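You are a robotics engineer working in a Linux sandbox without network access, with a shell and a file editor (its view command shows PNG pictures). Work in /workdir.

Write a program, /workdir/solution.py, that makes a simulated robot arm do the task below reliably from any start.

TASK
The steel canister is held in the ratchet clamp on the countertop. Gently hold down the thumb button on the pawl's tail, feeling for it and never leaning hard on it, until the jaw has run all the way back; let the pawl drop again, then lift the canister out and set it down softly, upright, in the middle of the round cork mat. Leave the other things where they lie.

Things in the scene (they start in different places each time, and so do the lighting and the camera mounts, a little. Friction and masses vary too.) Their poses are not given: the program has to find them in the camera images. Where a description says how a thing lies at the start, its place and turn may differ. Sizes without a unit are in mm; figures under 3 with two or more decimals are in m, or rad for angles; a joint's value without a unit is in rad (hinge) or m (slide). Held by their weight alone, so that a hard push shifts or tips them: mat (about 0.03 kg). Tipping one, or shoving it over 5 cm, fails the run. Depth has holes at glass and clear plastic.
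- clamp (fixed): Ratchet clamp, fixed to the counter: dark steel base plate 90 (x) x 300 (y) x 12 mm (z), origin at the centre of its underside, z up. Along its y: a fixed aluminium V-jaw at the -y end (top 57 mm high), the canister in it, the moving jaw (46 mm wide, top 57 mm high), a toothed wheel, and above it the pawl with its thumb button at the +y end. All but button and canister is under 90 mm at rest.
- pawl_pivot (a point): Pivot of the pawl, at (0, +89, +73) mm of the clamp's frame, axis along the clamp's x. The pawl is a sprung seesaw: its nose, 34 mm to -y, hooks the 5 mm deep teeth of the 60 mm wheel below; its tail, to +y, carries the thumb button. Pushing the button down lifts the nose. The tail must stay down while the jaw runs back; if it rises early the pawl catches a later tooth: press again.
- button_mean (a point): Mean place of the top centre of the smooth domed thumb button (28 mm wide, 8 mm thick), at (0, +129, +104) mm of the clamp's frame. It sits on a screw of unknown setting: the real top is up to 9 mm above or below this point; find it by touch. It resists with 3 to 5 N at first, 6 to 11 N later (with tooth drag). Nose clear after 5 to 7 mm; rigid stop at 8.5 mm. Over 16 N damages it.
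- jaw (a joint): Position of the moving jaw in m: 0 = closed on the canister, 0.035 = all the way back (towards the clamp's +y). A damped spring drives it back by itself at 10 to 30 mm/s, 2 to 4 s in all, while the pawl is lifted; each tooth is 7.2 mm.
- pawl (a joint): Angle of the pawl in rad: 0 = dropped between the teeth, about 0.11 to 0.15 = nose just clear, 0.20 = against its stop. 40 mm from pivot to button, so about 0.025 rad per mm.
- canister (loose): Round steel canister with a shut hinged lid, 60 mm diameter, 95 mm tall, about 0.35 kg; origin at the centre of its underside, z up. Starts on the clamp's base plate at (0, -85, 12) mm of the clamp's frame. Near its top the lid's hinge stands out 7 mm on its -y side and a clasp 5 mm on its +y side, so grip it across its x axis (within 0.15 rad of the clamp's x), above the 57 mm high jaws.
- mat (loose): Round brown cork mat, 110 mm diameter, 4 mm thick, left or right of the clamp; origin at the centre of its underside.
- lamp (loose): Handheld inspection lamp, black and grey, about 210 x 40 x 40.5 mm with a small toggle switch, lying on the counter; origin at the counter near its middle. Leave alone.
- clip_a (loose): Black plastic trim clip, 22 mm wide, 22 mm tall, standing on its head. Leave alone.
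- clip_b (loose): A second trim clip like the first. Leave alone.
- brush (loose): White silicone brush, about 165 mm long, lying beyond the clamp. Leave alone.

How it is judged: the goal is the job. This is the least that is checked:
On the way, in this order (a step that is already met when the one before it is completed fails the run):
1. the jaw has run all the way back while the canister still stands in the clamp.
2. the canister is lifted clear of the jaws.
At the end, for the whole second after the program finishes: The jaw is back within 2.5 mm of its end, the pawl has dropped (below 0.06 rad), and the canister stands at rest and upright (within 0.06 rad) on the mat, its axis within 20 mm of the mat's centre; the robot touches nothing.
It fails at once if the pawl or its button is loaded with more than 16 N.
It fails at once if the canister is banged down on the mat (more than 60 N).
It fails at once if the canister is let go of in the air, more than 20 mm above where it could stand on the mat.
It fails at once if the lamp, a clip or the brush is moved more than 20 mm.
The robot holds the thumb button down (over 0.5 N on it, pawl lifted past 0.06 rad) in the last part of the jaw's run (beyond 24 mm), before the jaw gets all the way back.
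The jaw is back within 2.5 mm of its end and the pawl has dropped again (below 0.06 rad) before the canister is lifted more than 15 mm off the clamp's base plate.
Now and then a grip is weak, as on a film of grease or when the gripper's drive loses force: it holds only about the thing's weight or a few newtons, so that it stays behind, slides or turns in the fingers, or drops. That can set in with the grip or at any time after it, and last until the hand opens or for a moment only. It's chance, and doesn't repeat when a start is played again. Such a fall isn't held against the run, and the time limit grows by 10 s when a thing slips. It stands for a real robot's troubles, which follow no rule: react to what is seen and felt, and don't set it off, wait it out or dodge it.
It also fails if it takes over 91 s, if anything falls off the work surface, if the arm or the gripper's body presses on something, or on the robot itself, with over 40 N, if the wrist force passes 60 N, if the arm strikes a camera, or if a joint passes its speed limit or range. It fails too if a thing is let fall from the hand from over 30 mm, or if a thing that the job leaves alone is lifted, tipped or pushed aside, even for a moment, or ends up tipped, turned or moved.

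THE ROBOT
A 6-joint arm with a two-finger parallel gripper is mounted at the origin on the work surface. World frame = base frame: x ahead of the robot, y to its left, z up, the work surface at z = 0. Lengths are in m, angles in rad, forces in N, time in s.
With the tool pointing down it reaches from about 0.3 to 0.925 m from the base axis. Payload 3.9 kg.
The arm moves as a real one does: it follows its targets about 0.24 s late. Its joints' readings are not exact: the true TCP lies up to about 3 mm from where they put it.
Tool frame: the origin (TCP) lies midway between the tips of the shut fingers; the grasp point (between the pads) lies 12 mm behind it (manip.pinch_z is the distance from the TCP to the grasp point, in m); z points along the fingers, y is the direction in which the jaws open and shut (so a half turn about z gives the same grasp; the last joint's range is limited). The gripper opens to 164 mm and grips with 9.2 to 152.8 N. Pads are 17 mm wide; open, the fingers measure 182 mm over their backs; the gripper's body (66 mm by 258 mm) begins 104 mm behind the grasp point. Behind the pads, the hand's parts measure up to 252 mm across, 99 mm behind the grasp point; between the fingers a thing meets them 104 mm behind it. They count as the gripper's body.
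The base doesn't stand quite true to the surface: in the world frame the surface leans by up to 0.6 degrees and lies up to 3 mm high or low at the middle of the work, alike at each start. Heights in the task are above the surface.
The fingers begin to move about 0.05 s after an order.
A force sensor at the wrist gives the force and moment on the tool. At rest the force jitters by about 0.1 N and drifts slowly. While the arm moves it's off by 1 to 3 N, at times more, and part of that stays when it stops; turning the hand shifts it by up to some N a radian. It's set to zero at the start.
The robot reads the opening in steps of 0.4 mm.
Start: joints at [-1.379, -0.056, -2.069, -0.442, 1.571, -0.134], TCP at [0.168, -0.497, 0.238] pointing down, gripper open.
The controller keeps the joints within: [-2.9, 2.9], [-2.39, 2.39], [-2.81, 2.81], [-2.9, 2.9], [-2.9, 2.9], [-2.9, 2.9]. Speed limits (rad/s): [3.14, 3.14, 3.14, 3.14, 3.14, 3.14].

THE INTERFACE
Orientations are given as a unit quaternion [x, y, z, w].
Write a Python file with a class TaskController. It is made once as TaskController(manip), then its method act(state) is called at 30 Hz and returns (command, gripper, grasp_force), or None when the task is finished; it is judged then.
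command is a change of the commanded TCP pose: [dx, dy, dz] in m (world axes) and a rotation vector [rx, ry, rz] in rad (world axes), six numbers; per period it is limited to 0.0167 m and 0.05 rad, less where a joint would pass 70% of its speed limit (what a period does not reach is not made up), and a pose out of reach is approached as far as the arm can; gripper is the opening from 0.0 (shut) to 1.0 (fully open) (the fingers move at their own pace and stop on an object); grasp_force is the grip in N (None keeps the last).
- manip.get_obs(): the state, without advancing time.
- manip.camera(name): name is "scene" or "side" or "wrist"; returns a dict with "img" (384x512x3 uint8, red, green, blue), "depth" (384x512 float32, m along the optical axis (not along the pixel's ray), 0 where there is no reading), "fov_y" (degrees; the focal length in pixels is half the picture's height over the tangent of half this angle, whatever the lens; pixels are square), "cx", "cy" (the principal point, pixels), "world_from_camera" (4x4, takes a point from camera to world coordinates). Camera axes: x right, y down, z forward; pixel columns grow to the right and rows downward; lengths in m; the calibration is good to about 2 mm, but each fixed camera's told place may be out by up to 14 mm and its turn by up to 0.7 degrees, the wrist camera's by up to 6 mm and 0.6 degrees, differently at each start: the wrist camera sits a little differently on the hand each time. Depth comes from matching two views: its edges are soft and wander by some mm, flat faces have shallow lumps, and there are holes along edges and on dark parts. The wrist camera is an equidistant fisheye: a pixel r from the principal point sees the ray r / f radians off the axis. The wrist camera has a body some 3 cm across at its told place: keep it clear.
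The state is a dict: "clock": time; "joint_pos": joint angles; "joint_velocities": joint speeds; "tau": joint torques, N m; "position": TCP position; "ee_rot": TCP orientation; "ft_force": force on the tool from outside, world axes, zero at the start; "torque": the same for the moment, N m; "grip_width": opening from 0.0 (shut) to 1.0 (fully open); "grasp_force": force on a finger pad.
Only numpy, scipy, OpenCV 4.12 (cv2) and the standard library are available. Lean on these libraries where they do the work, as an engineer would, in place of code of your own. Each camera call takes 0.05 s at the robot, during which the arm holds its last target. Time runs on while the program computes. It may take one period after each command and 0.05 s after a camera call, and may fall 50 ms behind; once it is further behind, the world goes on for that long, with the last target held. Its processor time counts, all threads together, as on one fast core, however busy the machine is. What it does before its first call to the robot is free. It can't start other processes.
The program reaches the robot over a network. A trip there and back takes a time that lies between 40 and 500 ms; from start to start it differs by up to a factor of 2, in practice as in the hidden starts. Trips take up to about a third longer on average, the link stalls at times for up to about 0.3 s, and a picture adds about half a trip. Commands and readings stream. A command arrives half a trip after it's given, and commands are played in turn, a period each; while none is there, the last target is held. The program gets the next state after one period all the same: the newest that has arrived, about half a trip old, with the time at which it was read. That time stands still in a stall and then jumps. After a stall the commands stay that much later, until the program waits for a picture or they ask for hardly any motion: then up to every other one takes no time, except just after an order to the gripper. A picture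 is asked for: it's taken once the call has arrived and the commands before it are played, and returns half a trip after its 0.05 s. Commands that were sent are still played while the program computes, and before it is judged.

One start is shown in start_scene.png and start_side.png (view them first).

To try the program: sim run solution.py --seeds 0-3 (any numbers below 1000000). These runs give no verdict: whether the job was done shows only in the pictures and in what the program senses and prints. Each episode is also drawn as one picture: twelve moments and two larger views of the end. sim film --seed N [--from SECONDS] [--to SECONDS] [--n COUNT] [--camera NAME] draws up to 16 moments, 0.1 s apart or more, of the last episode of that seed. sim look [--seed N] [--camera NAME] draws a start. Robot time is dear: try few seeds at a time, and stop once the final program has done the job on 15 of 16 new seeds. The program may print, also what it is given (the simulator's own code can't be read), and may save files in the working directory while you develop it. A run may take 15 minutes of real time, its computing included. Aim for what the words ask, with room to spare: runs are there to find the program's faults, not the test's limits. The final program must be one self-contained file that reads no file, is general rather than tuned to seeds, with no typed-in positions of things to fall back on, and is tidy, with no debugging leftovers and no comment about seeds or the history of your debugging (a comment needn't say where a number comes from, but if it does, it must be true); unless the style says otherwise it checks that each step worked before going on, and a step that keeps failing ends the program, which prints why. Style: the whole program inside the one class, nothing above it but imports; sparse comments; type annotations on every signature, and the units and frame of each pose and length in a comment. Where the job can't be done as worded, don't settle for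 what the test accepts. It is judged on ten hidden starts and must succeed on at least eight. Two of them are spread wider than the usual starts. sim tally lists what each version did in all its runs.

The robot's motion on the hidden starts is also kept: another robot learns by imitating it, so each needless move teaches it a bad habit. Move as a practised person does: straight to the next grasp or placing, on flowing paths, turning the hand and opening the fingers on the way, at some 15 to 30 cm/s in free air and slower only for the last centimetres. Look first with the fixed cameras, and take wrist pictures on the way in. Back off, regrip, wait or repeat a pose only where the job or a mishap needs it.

View /workdir/start_scene.png

View /workdir/start_side.png

```bash
cd /workdir; ls -la; sim --help; sim run --help; sim look --help; sim film --help; nproc; python3 -c "import cv2, scipy, numpy; print(cv2.__version__, scipy.__version__, numpy.__version__)"
```

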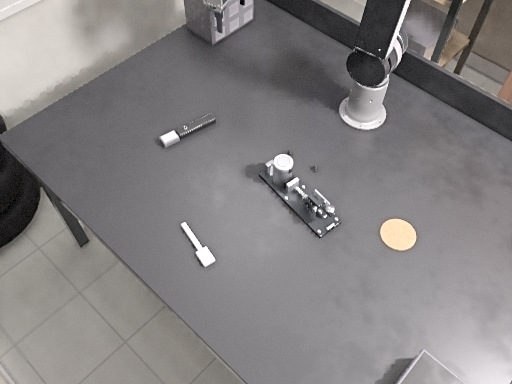

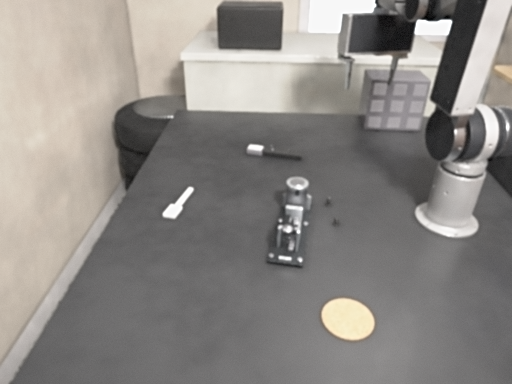

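```text
total 484
drwxr-xr-x  3 agent agent   4096 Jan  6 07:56 .
drwxr-xr-x 23 root  root    4096 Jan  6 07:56 ..
drwxr-xr-x  2 agent agent   4096 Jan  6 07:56 pics
-rw-r--r--  1 agent agent 253190 Jan  1  1970 start_scene.png
-rw-r--r--  1 agent agent 227731 Jan  1  1970 start_side.png
usage: sim [-h] {run,look,film,tally} ...

positional arguments:
  {run,look,film,tally}

options:
  -h, --help            show this help message and exit
usage: sim run [-h] [--seeds SEEDS] [--film] program

positional arguments:
  program

options:
  -h, --help     show this help message and exit
  --seeds SEEDS
  --film
usage: sim look [-h] [--seed SEED] [--camera CAMERA]

options:
  -h, --help       show this help message and exit
  --seed SEED
  --camera CAMERA
usage: sim film [-h] [--seed SEED] [--from START] [--to STOP] [--n N]
                [--camera CAMERA]

options:
  -h, --help       show this help message and exit
  --seed SEED
  --from START
  --to STOP
  --n N
  --camera CAMERA
4
4.12.0 1.16.1 2.3.5
```

```bash
cd /workdir; mkdir -p data; cat > grab.py <<'E'
import numpy as np, pickle, os, time
class TaskController:
    def __init__(s, manip):
        s.m=manip
        print([a for a in dir(manip) if not a.startswith('_')], manip.pinch_z)
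    def act(s, st):
        print(st)
        d={'st':st}
        for n in ('scene','side','wrist'):
            d[n]=s.m.camera(n); print(s.m.get_obs()['clock'])
        i=len([f for f in os.listdir('data') if f.startswith('g')])
        pickle.dump(d,open(f'data/g{i}_{os.getpid()}.pkl','wb'))
        for n in ('scene','side','wrist'): print(n,{k:v for k,v in d[n].items() if k not in('img','depth')})
        return None
E
sim run grab.py --seeds 0-5; ls data pics
```

```text
seed 0: ran (1.9 s)
  peaks (forces smoothed over 0.04 s; joint_speed as a share of its limit): {'wrist_N': 0.06, 'joint_speed': 0.0}
  printed:
    ['MotionError', 'camera', 'get_obs', 'pinch_z'] 0.0115
    {'clock': 0.0, 'joint_pos': array([-1.37922848, -0.05624838, -2.06948943, -0.44136819,  1.57079841,
           -0.13427168]), 'joint_velocities': array([ 6.55611615e-04, -7.58982802e-04, -1.26924438e-03, -7.79202247e-04,
           -9.15587815e-04, -4.58774236e-05]), 'tau': array([ 9.99196840e-02, -3.13649712e+01,  2.94594953e+01, -7.79033424e+00,
            8.19603567e-03,  5.71344020e-03]), 'position': array([ 0.1679323 , -0.49700902,  0.23805565]), 'ee_rot': array([ 8.12435802e-01, -5.83050407e-01, -3.90643396e-04, -3.70310333e-04]), 'ft_force': array([0., 0., 0.]), 'torque': array([-5.19305724e-05, -7.30679744e-04,  4.41995776e-04]), 'grasp_force': 0.0, 'grip_width': 0.9994879921979763}
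    0.15
    0.3667
    0.55
    scene {'fov_y': 42.39915921529871, 'cx': 260.42111165895494, 'cy': 194.79225015855215, 'world_from_camera': array([[-0.65458892,  0.62666042, -0.42285939,  1.1683572 ],
           [ 0.7559533 ,  0.54771111, -0.35853472,  0.57405745],
           [ 0.00692527, -0.55435481, -0.83225164,  1.31855277],
           [ 0.        ,  0.        ,  0.        ,  1.        ]])}
    side {'fov_y': 50.31350873872551, 'cx': 253.65969112872193, 'cy': 187.9022513565314, 'world_from_camera': array([[-0.99740083, -0.05402812,  0.04767122,  0.51085941],
           [-0.06845708,  0.50418013, -0.86088096,  1.0093256 ],
           [ 0.0224769 , -0.86190682, -0.50656829,  0.65623389],
           [ 0.        ,  0.        ,  0.        ,  1.        ]])}
    wrist {'fov_y': 65.70646984690485, 'cx': 262.33398602191954, 'cy': 192.24186178653227, 'world_from_camera': array([[-9.47400512e-01, -3.11391723e-01, -7.39423130e-02,
             1.89195328e-01],
           [-3.20050366e-01,  9.21636664e-01,  2.19439337e-01,
            -5.75380859e-01],
           [-1.83646579e-04,  2.31562205e-01, -9.72820082e-01,
             4.72269991e-01],
           [ 0.00000000e+00,  0.00000000e+00,  0.00000000e+00,
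             1.00000000e+00]])}
seed 1: ran (1.9 s)
  peaks (forces smoothed over 0.04 s; joint_speed as a share of its limit): {'wrist_N': 0.06, 'joint_speed': 0.0}
  printed:
    ['MotionError', 'camera', 'get_obs', 'pinch_z'] 0.0115
    {'clock': 0.0, 'joint_pos': array([-1.3791952 , -0.05621788, -2.06953585, -0.44140132,  1.57080781,
           -0.13418365]), 'joint_velocities': array([-0.00020079, -0.00015528, -0.00108659, -0.00031532,  0.00146752,
            0.00103471]), 'tau': array([ 1.02986311e-01, -3.13835150e+01,  2.94664944e+01, -7.78823413e+00,
            2.38228834e-02,  1.32258372e-02]), 'position': array([ 0.16794934, -0.4969909 ,  0.23802193]), 'ee_rot': array([ 8.12419829e-01, -5.83072643e-01, -4.03358021e-04, -3.88735426e-04]), 'ft_force': array([0., 0., 0.]), 'torque': array([0.00846899, 0.00564567, 0.00319121]), 'grasp_force': 0.0, 'grip_width': 0.9994879921979763}
    0.1417
    0.3583
    0.55
    scene {'fov_y': 42.39915921529871, 'cx': 260.42111165895494, 'cy': 194.79225015855215, 'world_from_camera': array([[-6.34995213e-01,  6.44015636e-01, -4.26643810e-01,
             1.17464961e+00],
           [ 7.72515995e-01,  5.29615220e-01, -3.50323788e-01,
             5.54617701e-01],
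           [ 3.43057949e-04, -5.52043096e-01, -8.33815509e-01,
             1.27267372e+00],
           [ 0.00000000e+00,  0.00000000e+00,  0.00000000e+00,
             1.00000000e+00]])}
    side {'fov_y': 50.31350873872551, 'cx': 253.65969112872193, 'cy': 187.9022513565314, 'world_from_camera': array([[-0.99907436, -0.00589642,  0.0426106 ,  0.5106366 ],
           [-0.03965128,  0.51031873, -0.85907076,  1.02294388],
           [-0.01667955, -0.85996513, -0.51008015,  0.67150644],
           [ 0.        ,  0.        ,  0.        ,  1.        ]])}
    wrist {'fov_y': 65.70646984690485, 'cx': 262.33398602191954, 'cy': 192.24186178653227, 'world_from_camera': array([[-9.47400459e-01, -3.11391936e-01, -7.39420890e-02,
             1.89191488e-01],
           [-3.20050521e-01,  9.21636586e-01,  2.19439437e-01,
            -5.75381965e-01],
           [-1.83936582e-04,  2.31562228e-01, -9.72820076e-01,
             4.72260120e-01],
           [ 0.00000000e+00,  0.00000000e+00,  0.00000000e+00,
             1.00000000e+00]])}
seed 2: ran (1.87 s)
  peaks (forces smoothed over 0.04 s; joint_speed as a share of its limit): {'wrist_N': 0.06, 'joint_speed': 0.0}
  printed:
    ['MotionError', 'camera', 'get_obs', 'pinch_z'] 0.0115
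    {'clock': 0.0, 'joint_pos': array([-1.3791504 , -0.05621674, -2.06951444, -0.4413713 ,  1.5707716 ,
           -0.13415694]), 'joint_velocities': array([-0.00035523, -0.00092849,  0.00075849,  0.00018305,  0.00086744,
           -0.0009565 ]), 'tau': array([ 9.99704859e-02, -3.13959804e+01,  2.94589427e+01, -7.79061616e+00,
            9.47920951e-03, -1.01297273e-02]), 'position': array([ 0.16796086, -0.49698606,  0.2380263 ]), 'ee_rot': array([ 8.12425109e-01, -5.83065282e-01, -4.19349000e-04, -3.78905600e-04]), 'ft_force': array([0., 0., 0.]), 'torque': array([-0.00013001,  0.00123036,  0.00092781]), 'grasp_force': 0.0, 'grip_width': 0.9994879921979763}
    0.1417
    0.3333
    0.5333
    scene {'fov_y': 42.39915921529871, 'cx': 260.42111165895494, 'cy': 194.79225015855215, 'world_from_camera': array([[-0.64686253,  0.63717159, -0.41902413,  1.18512034],
           [ 0.76246356,  0.52972134, -0.37154356,  0.58648493],
           [-0.01477098, -0.55982824, -0.82847701,  1.29630538],
           [ 0.        ,  0.        ,  0.        ,  1.        ]])}
    side {'fov_y': 50.31350873872551, 'cx': 253.65969112872193, 'cy': 187.9022513565314, 'world_from_camera': array([[-0.99705228, -0.03851883,  0.06635555,  0.50910409],
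           [-0.07670737,  0.51909291, -0.85126878,  1.03198613],
           [-0.00165482, -0.85384943, -0.52051745,  0.69460613],
           [ 0.        ,  0.        ,  0.        ,  1.        ]])}
    wrist {'fov_y': 65.70646984690485, 'cx': 262.33398602191954, 'cy': 192.24186178653227, 'world_from_camera': array([[-9.47400541e-01, -3.11391640e-01, -7.39422850e-02,
             1.89190528e-01],
           [-3.20050279e-01,  9.21636623e-01,  2.19439636e-01,
            -5.75397032e-01],
           [-1.83750437e-04,  2.31562479e-01, -9.72820016e-01,
             4.72249337e-01],
           [ 0.00000000e+00,  0.00000000e+00,  0.00000000e+00,
             1.00000000e+00]])}
seed 3: ran (1.72 s)
  peaks (forces smoothed over 0.04 s; joint_speed as a share of its limit): {'wrist_N': 0.06, 'joint_speed': 0.0}
  printed:
    ['MotionError', 'camera', 'get_obs', 'pinch_z'] 0.0115
    {'clock': 0.0, 'joint_pos': array([-1.37918268, -0.05622273, -2.06954768, -0.44137508,  1.57085261,
           -0.13420118]), 'joint_velocities': array([-0.00055918,  0.00024518,  0.00010649,  0.00042958, -0.00012761,
           -0.00066568]), 'tau': array([ 8.81345543e-02, -3.14169236e+01,  2.94557568e+01, -7.77475083e+00,
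            1.61524131e-02, -1.97112057e-03]), 'position': array([ 0.16796646, -0.49697317,  0.23801218]), 'ee_rot': array([ 8.12428576e-01, -5.83060439e-01, -4.00061814e-04, -4.16428387e-04]), 'ft_force': array([0., 0., 0.]), 'torque': array([-0.00666717,  0.00104426,  0.00508255]), 'grasp_force': 0.0, 'grip_width': 0.9994879921979763}
    0.1083
    0.25
    0.4
    scene {'fov_y': 42.39915921529871, 'cx': 260.42111165895494, 'cy': 194.79225015855215, 'world_from_camera': array([[-0.64893771,  0.63602858, -0.4175494 ,  1.18694566],
           [ 0.76070041,  0.53181152, -0.37217118,  0.572866  ],
           [-0.01465393, -0.55914591, -0.82893975,  1.29826846],
           [ 0.        ,  0.        ,  0.        ,  1.        ]])}
    side {'fov_y': 50.31350873872551, 'cx': 253.65969112872193, 'cy': 187.9022513565314, 'world_from_camera': array([[-0.99807491, -0.03461887,  0.05145872,  0.49022364],
           [-0.06172262,  0.47330542, -0.87873335,  1.04088313],
           [ 0.00606507, -0.88021788, -0.47453104,  0.66043689],
           [ 0.        ,  0.        ,  0.        ,  1.        ]])}
    wrist {'fov_y': 65.70646984690485, 'cx': 262.33398602191954, 'cy': 192.24186178653227, 'world_from_camera': array([[-9.47400524e-01, -3.11391603e-01, -7.39426590e-02,
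             1.89193995e-01],
           [-3.20050329e-01,  9.21635973e-01,  2.19442293e-01,
            -5.75385961e-01],
           [-1.84273018e-04,  2.31565116e-01, -9.72819389e-01,
             4.72262063e-01],
           [ 0.00000000e+00,  0.00000000e+00,  0.00000000e+00,
             1.00000000e+00]])}
seed 4: ran (1.82 s)
  peaks (forces smoothed over 0.04 s; joint_speed as a share of its limit): {'wrist_N': 0.06, 'joint_speed': 0.0}
  printed:
    ['MotionError', 'camera', 'get_obs', 'pinch_z'] 0.0115
    {'clock': 0.0, 'joint_pos': array([-1.37918736, -0.05621647, -2.06952384, -0.44134839,  1.57081475,
           -0.13420345]), 'joint_velocities': array([-9.90292676e-05, -8.03272688e-05, -3.81300607e-04, -8.16574717e-04,
           -4.54558193e-04,  2.48711861e-04]), 'tau': array([ 9.75042667e-02, -3.14069527e+01,  2.94556934e+01, -7.78500819e+00,
           -3.16767598e-03, -7.68167905e-03]), 'position': array([ 0.16795327, -0.49697865,  0.23801596]), 'ee_rot': array([ 8.12427879e-01, -5.83061407e-01, -4.16359581e-04, -4.05790058e-04]), 'ft_force': array([0., 0., 0.]), 'torque': array([ 0.0011827 , -0.00221205,  0.01035131]), 'grasp_force': 0.0, 'grip_width': 0.9994879921979763}
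    0.15
    0.3
    0.4667
    scene {'fov_y': 42.39915921529871, 'cx': 260.42111165895494, 'cy': 194.79225015855215, 'world_from_camera': array([[-0.63352207,  0.63722249, -0.43885906,  1.18365686],
           [ 0.77367852,  0.51553231, -0.36830419,  0.59557457],
           [-0.00844569, -0.57286467, -0.81960646,  1.30457586],
           [ 0.        ,  0.        ,  0.        ,  1.        ]])}
    side {'fov_y': 50.31350873872551, 'cx': 253.65969112872193, 'cy': 187.9022513565314, 'world_from_camera': array([[-0.9996731 , -0.02015216,  0.01573504,  0.52588782],
           [-0.02393739,  0.52145773, -0.85294128,  0.99316388],
           [ 0.00898345, -0.85303911, -0.52176966,  0.68652068],
           [ 0.        ,  0.        ,  0.        ,  1.        ]])}
    wrist {'fov_y': 65.70646984690485, 'cx': 262.33398602191954, 'cy': 192.24186178653227, 'world_from_camera': array([[-9.47400424e-01, -3.11391977e-01, -7.39423661e-02,
             1.89190215e-01],
           [-3.20050626e-01,  9.21636365e-01,  2.19440216e-01,
            -5.75377768e-01],
           [-1.83949296e-04,  2.31563054e-01, -9.72819880e-01,
             4.72258819e-01],
           [ 0.00000000e+00,  0.00000000e+00,  0.00000000e+00,
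             1.00000000e+00]])}
seed 5: ran (1.82 s)
  peaks (forces smoothed over 0.04 s; joint_speed as a share of its limit): {'wrist_N': 0.06, 'joint_speed': 0.0}
  printed:
    ['MotionError', 'camera', 'get_obs', 'pinch_z'] 0.0115
    {'clock': 0.0, 'joint_pos': array([-1.37918017, -0.05625177, -2.06953249, -0.44142584,  1.57082108,
           -0.13424527]), 'joint_velocities': array([ 3.72841403e-04,  9.33427163e-04, -6.32814850e-04, -1.36912188e-03,
            4.98725665e-04, -6.53492655e-05]), 'tau': array([ 9.89030609e-02, -3.14328710e+01,  2.94415292e+01, -7.77849027e+00,
           -6.96317137e-03,  6.64057744e-03]), 'position': array([ 0.16796273, -0.49699765,  0.23804682]), 'ee_rot': array([ 8.12442187e-01, -5.83041519e-01, -3.76344430e-04, -3.72368837e-04]), 'ft_force': array([0., 0., 0.]), 'torque': array([-0.009962  , -0.00350375, -0.0008499 ]), 'grasp_force': 0.0, 'grip_width': 0.9994879921979763}
    0.1417
    0.3167
    0.4833
    scene {'fov_y': 42.39915921529871, 'cx': 260.42111165895494, 'cy': 194.79225015855215, 'world_from_camera': array([[-0.67762688,  0.60675127, -0.41554147,  1.17852087],
           [ 0.73537822,  0.56396018, -0.37572301,  0.56677213],
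           [ 0.00637843, -0.56018016, -0.82834625,  1.30116352],
           [ 0.        ,  0.        ,  0.        ,  1.        ]])}
    side {'fov_y': 50.31350873872551, 'cx': 253.65969112872193, 'cy': 187.9022513565314, 'world_from_camera': array([[-0.99824518, -0.00470245,  0.05902927,  0.48925226],
           [-0.0534233 ,  0.50153026, -0.86348906,  1.01892675],
           [-0.02554445, -0.86512733, -0.50090138,  0.68140489],
           [ 0.        ,  0.        ,  0.        ,  1.        ]])}
    wrist {'fov_y': 65.70646984690485, 'cx': 262.33398602191954, 'cy': 192.24186178653227, 'world_from_camera': array([[-9.47400448e-01, -3.11391880e-01, -7.39424691e-02,
             1.89193210e-01],
           [-3.20050555e-01,  9.21636410e-01,  2.19440130e-01,
            -5.75396792e-01],
           [-1.83802946e-04,  2.31563006e-01, -9.72819891e-01,
             4.72255333e-01],
           [ 0.00000000e+00,  0.00000000e+00,  0.00000000e+00,
             1.00000000e+00]])}
6 run
data:
g0_870.pkl
g1_867.pkl
g2_869.pkl
g3_868.pkl
g4_1377.pkl
g5_1375.pkl

pics:
```

```bash
cd /workdir; cat > v.py <<'E'
import pickle,glob,numpy as np,cv2
def cloud(c,fish=False):
    h,w=c['depth'].shape; f=h/2/np.tan(np.radians(c['fov_y'])/2)
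    u,v=np.meshgrid(np.arange(w),np.arange(h)); x=(u-c['cx'])/f; y=(v-c['cy'])/f
    if fish:
        r=np.hypot(x,y)+1e-9; s=np.tan(r)/r; x=x*s;y=y*s
    d=c['depth']; P=np.stack([x*d,y*d,d],-1); T=c['world_from_camera']
    return P@T[:3,:3].T+T[:3,3]
def hm(P,d,lo=-.02,hi=.13):
    im=cv2.applyColorMap(np.clip((P[...,2]-lo)/(hi-lo)*255,0,255).astype(np.uint8),cv2.COLORMAP_TURBO); im[d==0]=0; return im
if __name__=='__main__':
    rows=[]
    for f in sorted(glob.glob('data/g*'))[:6]:
        d=pickle.load(open(f,'rb')); r=[]
        for n in ('scene','side'):
            c=d[n]; r+=[c['img'][...,::-1],hm(cloud(c),c['depth'])]
        rows.append(np.hstack(r))
    cv2.imwrite('a.png',np.vstack(rows[:3]));cv2.imwrite('b.png',np.vstack(rows[3:]))
    c=d['wrist'];cv2.imwrite('c.png',np.hstack([c['img'][...,::-1],hm(cloud(c,1),c['depth'],-.02,.4)]))
E
python3 v.py
```

View /workdir/a.png

View /workdir/b.png

View /workdir/c.png

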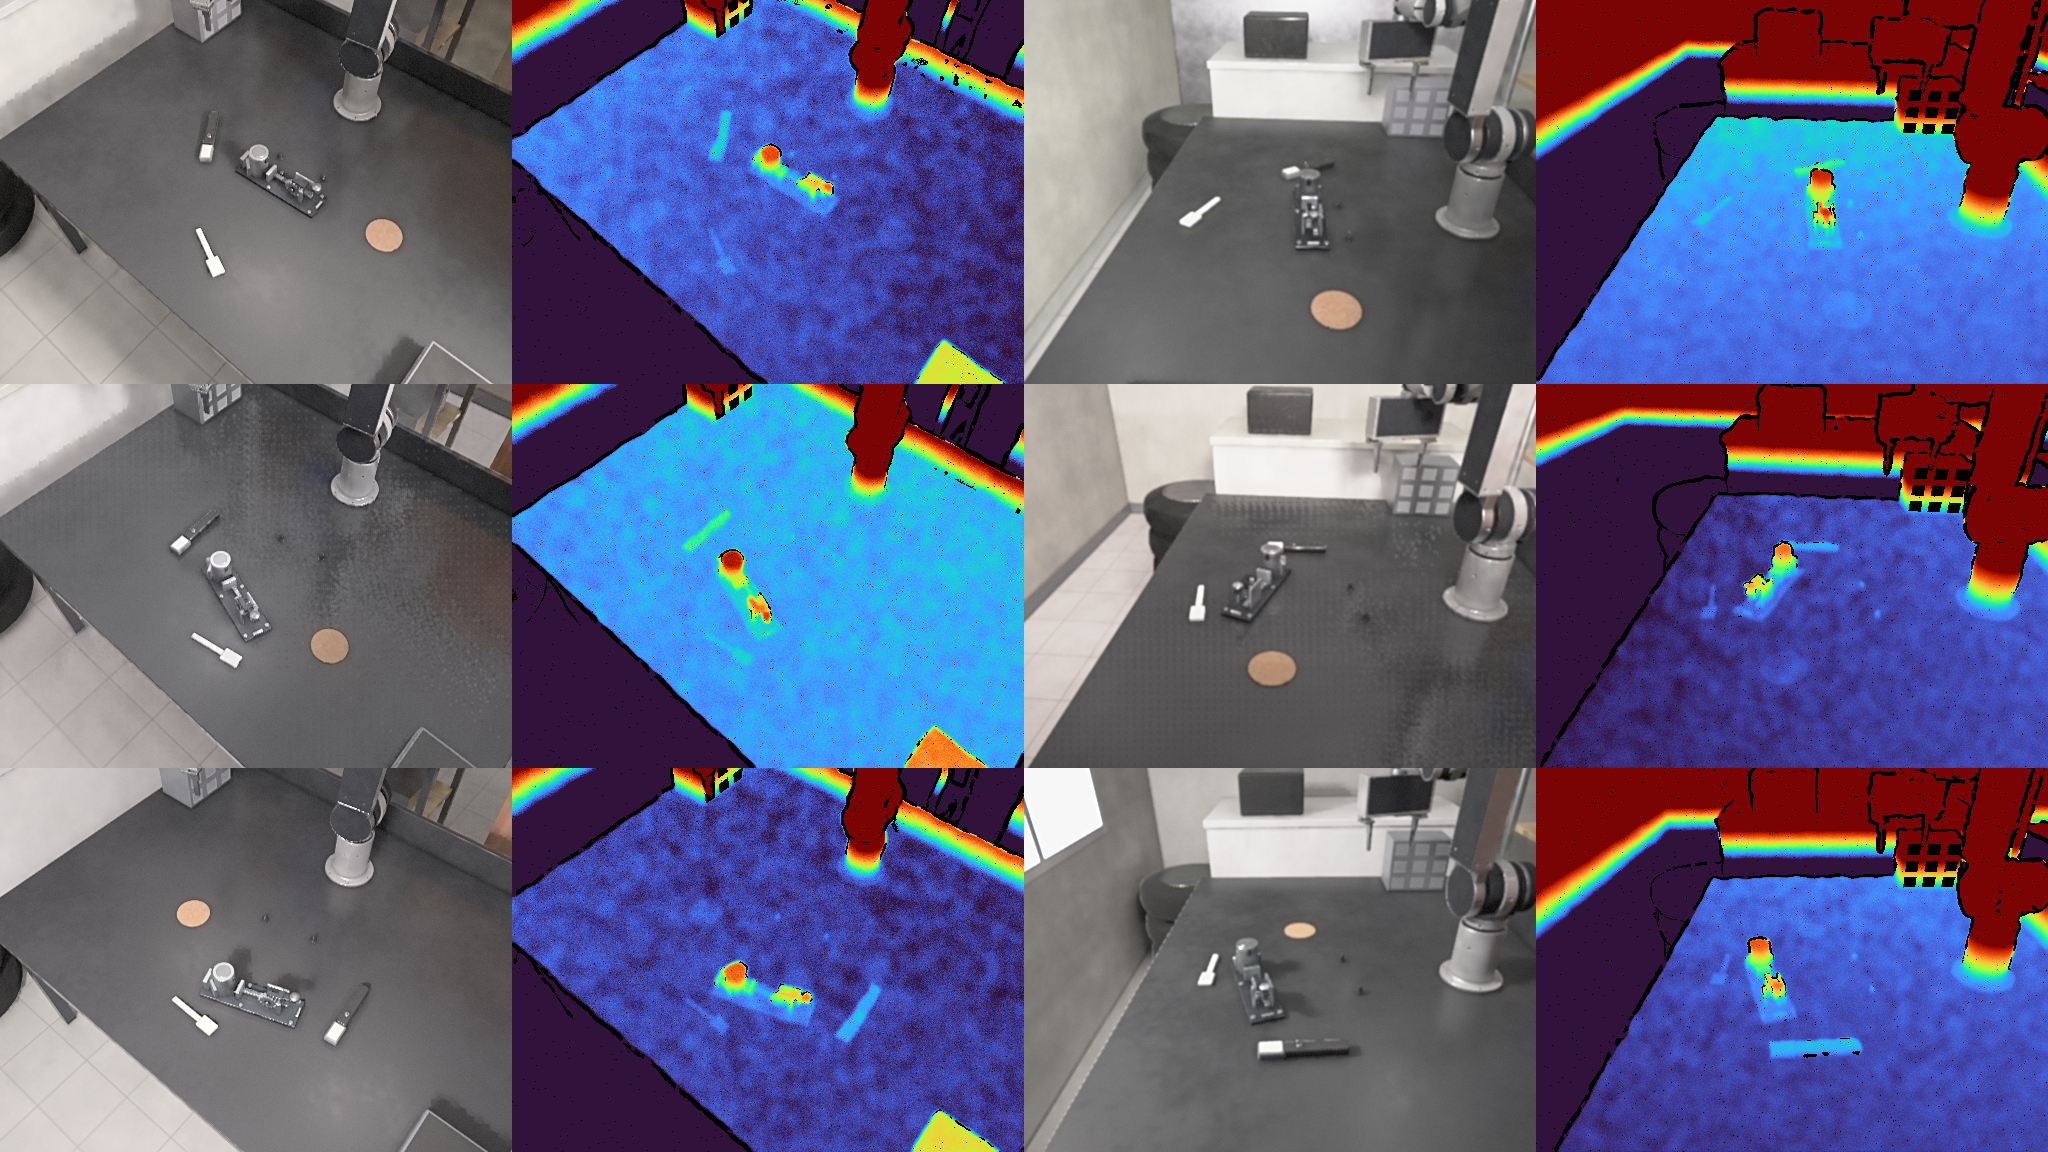

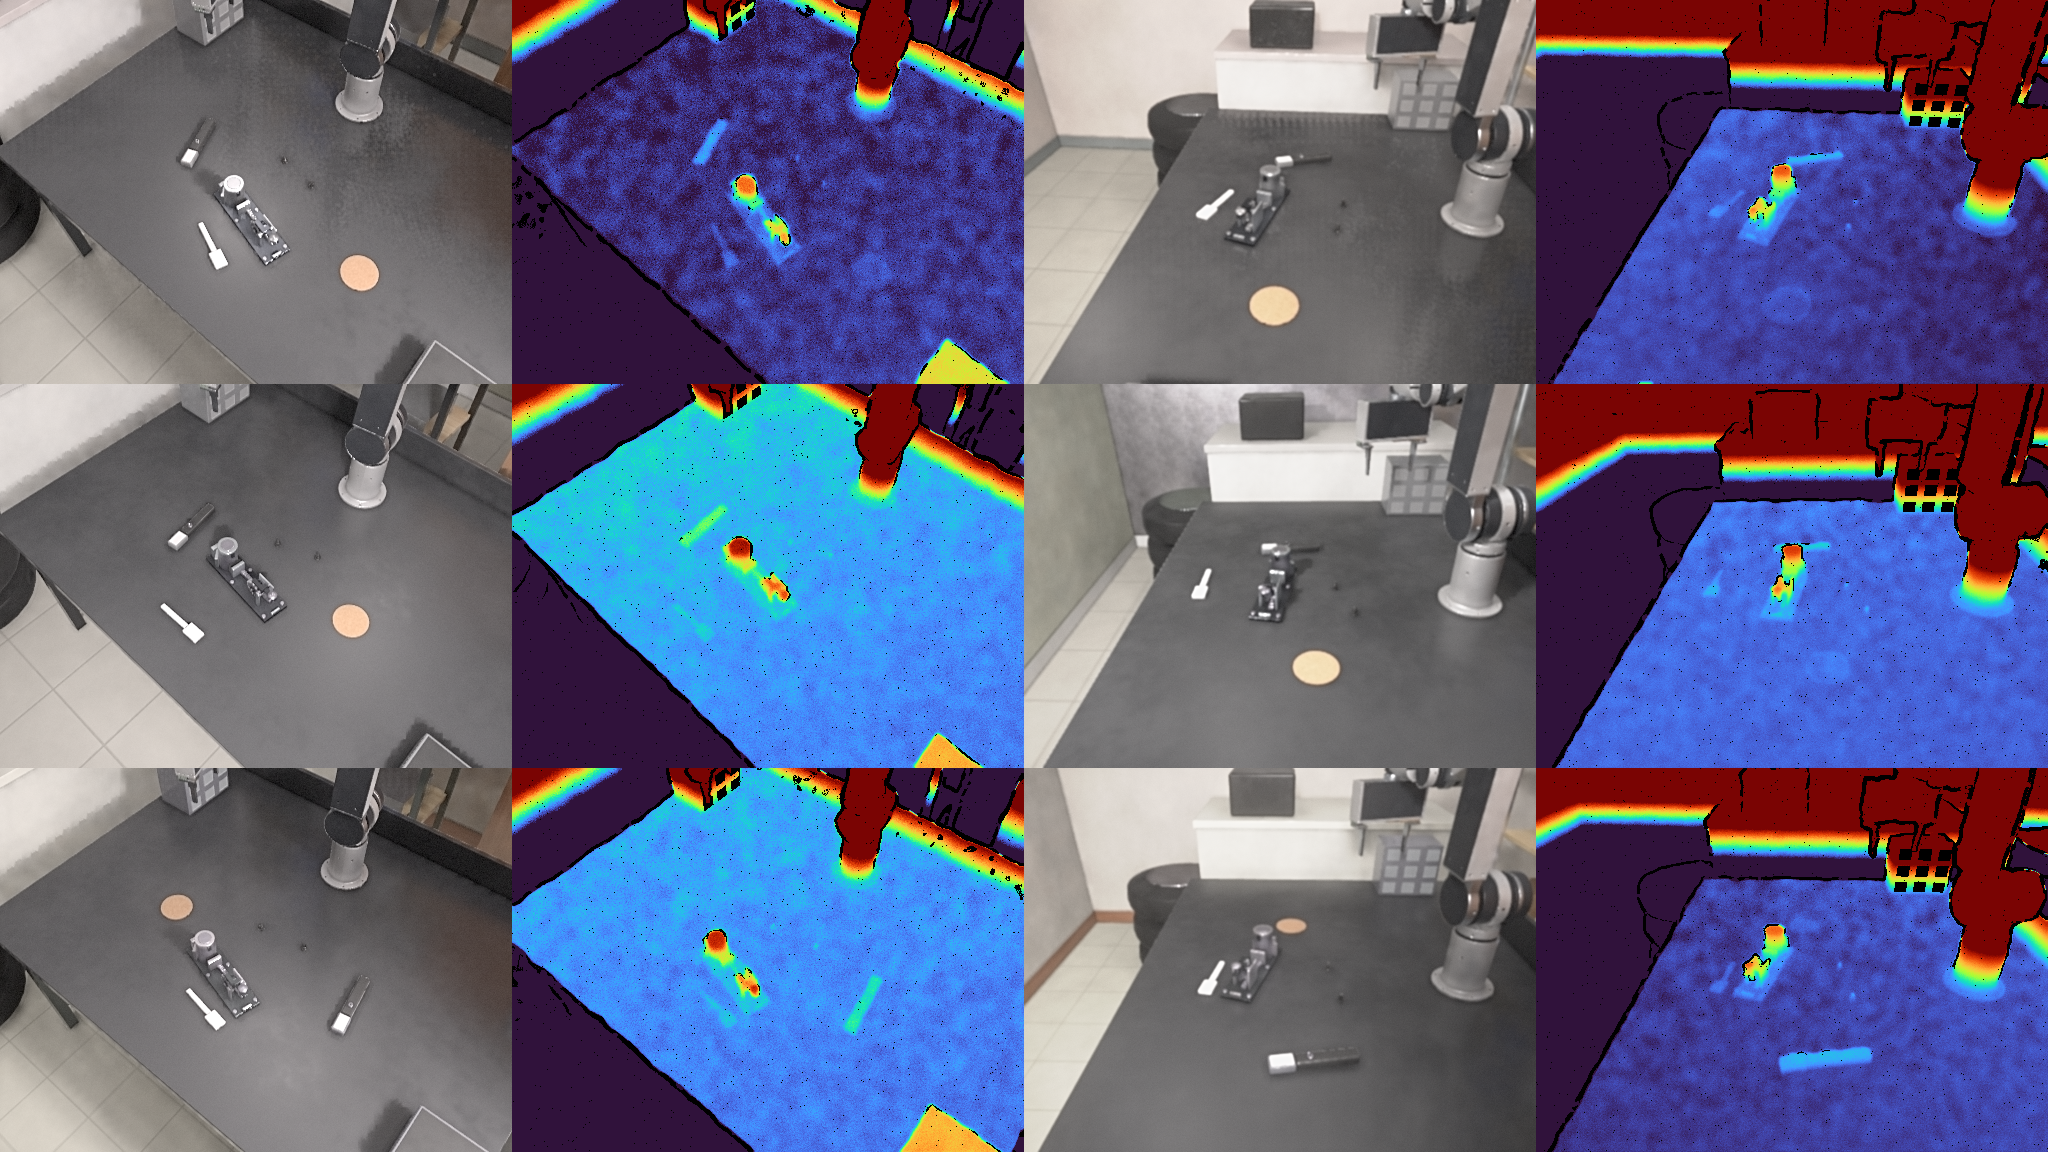

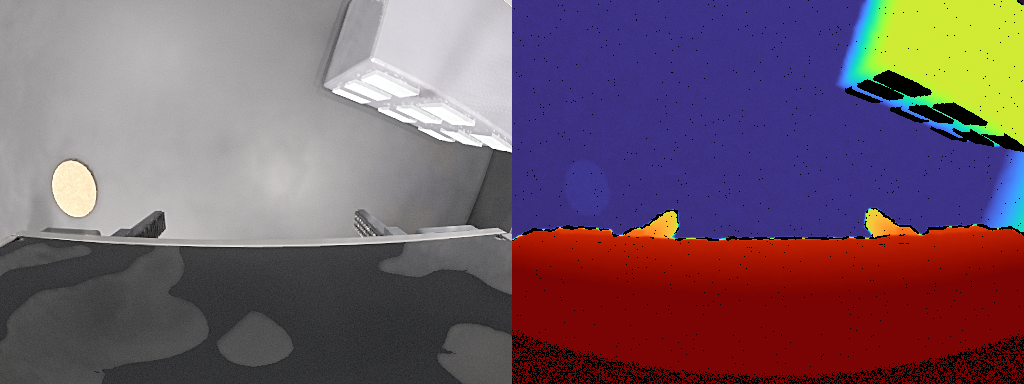

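```bash
cd /workdir; cat > co.py <<'E'
import pickle,glob,numpy as np,cv2,time
from v import cloud
from scipy import ndimage as ni
from scipy.spatial.transform import Rotation as Rot
def level(c):
    P=cloud(c); ok=(c['depth']>0)&(P[...,0]>.2)&(P[...,0]<.85)&(abs(P[...,1])<.55)&(abs(P[...,2])<.05)
    Q=P[ok][::7]; A=np.c_[Q[:,:2],np.ones(len(Q))]; k=np.ones(len(Q),bool)
    for t in (.012,.007,.005,.005):
        w=np.linalg.lstsq(A[k],Q[k,2],rcond=None)[0]; k=abs(A@w-Q[:,2])<t
    P[...,2]-=P[...,0]*w[0]+P[...,1]*w[1]+w[2]
    return P,w
def coarse(c):
    P,w=level(c); ok=(c['depth']>0)&(np.hypot(P[...,0],P[...,1])>.2)&(P[...,0]>.2)&(P[...,0]<.95)&(abs(P[...,1])<.5)
    Q=P[ok&(P[...,2]>.045)&(P[...,2]<.2)]
    g=np.zeros((200,250),np.uint8); ij=((Q[:,:2]-[0,-.625])/.005).astype(int); g[ij[:,0],ij[:,1]]=1
    lab,n=ni.label(cv2.dilate(g,np.ones((5,5))))
    L=lab[ij[:,0],ij[:,1]]
    out=[]
    for i in range(1,n+1):
        q=Q[L==i]
        if len(q)>30: out.append((len(q),q.mean(0).round(3),np.percentile(q[:,2],90).round(3),np.ptp(q[:,:2],axis=0).round(3)))
    return w,out
if __name__=='__main__':
  rows=[]
  for f in sorted(glob.glob('data/g*')):
    d=pickle.load(open(f,'rb')); r=[]
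    for n in ('scene','side'):
        w,o=coarse(d[n]); print(f,n,w.round(4)); [print('   ',x) for x in o]
        P,_=level(d[n]); Q=P[d[n]['depth']>0]; Q=Q[(Q[:,0]>.3)&(Q[:,0]<.9)&(abs(Q[:,1])<.3)]; Q=Q[np.argsort(Q[:,2])]
        im=np.zeros((300,300,3),np.uint8); ij=((Q[:,:2]-[.3,-.3])/.002).astype(int)
        im[ij[:,0],ij[:,1]]=cv2.applyColorMap(np.clip((Q[:,2]+.02)/.15*255,0,255).astype(np.uint8)[:,None],cv2.COLORMAP_TURBO)[:,0]
        r.append(im)
    rows.append(np.vstack(r))
  cv2.imwrite('a.png',np.hstack(rows))
E
python3 co.py
```

View /workdir/a.png

```text
data/g0_870.pkl scene [ 0.0052 -0.0111 -0.0089]
    (464, array([0.456, 0.095, 0.074]), np.float64(0.093), array([0.074, 0.117]))
    (578, array([ 0.476, -0.071,  0.08 ]), np.float64(0.11), array([0.078, 0.123]))
data/g0_870.pkl side [ 0.0026 -0.02    0.0074]
    (885, array([0.459, 0.007, 0.076]), np.float64(0.104), array([0.078, 0.32 ]))
data/g1_867.pkl scene [-0.0068  0.0005  0.0165]
    (629, array([ 0.592, -0.073,  0.081]), np.float64(0.109), array([0.083, 0.117]))
    (368, array([0.641, 0.078, 0.071]), np.float64(0.087), array([0.069, 0.107]))
data/g1_867.pkl side [-0.0088 -0.0035 -0.0061]
    (932, array([ 0.615, -0.004,  0.074]), np.float64(0.103), array([0.136, 0.282]))
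data/g2_869.pkl scene [ 0.0018 -0.002  -0.011 ]
    (519, array([0.609, 0.155, 0.072]), np.float64(0.091), array([0.077, 0.105]))
    (765, array([ 0.668, -0.001,  0.08 ]), np.float64(0.109), array([0.098, 0.121]))
data/g2_869.pkl side [-0.0043 -0.0105 -0.0034]
    (955, array([0.628, 0.064, 0.077]), np.float64(0.104), array([0.122, 0.283]))
data/g3_868.pkl scene [ 0.0009  0.0031 -0.0138]
    (586, array([ 0.602, -0.034,  0.083]), np.float64(0.11), array([0.094, 0.122]))
    (387, array([0.642, 0.12 , 0.074]), np.float64(0.092), array([0.068, 0.109]))
data/g3_868.pkl side [ 0.0098 -0.0037 -0.0147]
    (943, array([0.633, 0.024, 0.075]), np.float64(0.106), array([0.116, 0.352]))
data/g4_1377.pkl scene [-0.0041 -0.0132  0.0148]
    (610, array([ 0.571, -0.119,  0.082]), np.float64(0.109), array([0.086, 0.121]))
    (405, array([0.585, 0.04 , 0.071]), np.float64(0.088), array([0.07 , 0.112]))
data/g4_1377.pkl side [ 0.003  -0.0019 -0.0029]
    (792, array([ 0.565, -0.044,  0.076]), np.float64(0.107), array([0.09 , 0.296]))
data/g5_1375.pkl scene [-0.006  -0.0079  0.0105]
    (559, array([ 0.591, -0.121,  0.082]), np.float64(0.108), array([0.068, 0.116]))
    (363, array([0.63 , 0.035, 0.073]), np.float64(0.097), array([0.075, 0.105]))
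data/g5_1375.pkl side [-0.0051 -0.0024 -0.007 ]
    (532, array([ 0.594, -0.114,  0.077]), np.float64(0.106), array([0.071, 0.191]))
    (339, array([0.638, 0.041, 0.074]), np.float64(0.096), array([0.064, 0.128]))
```

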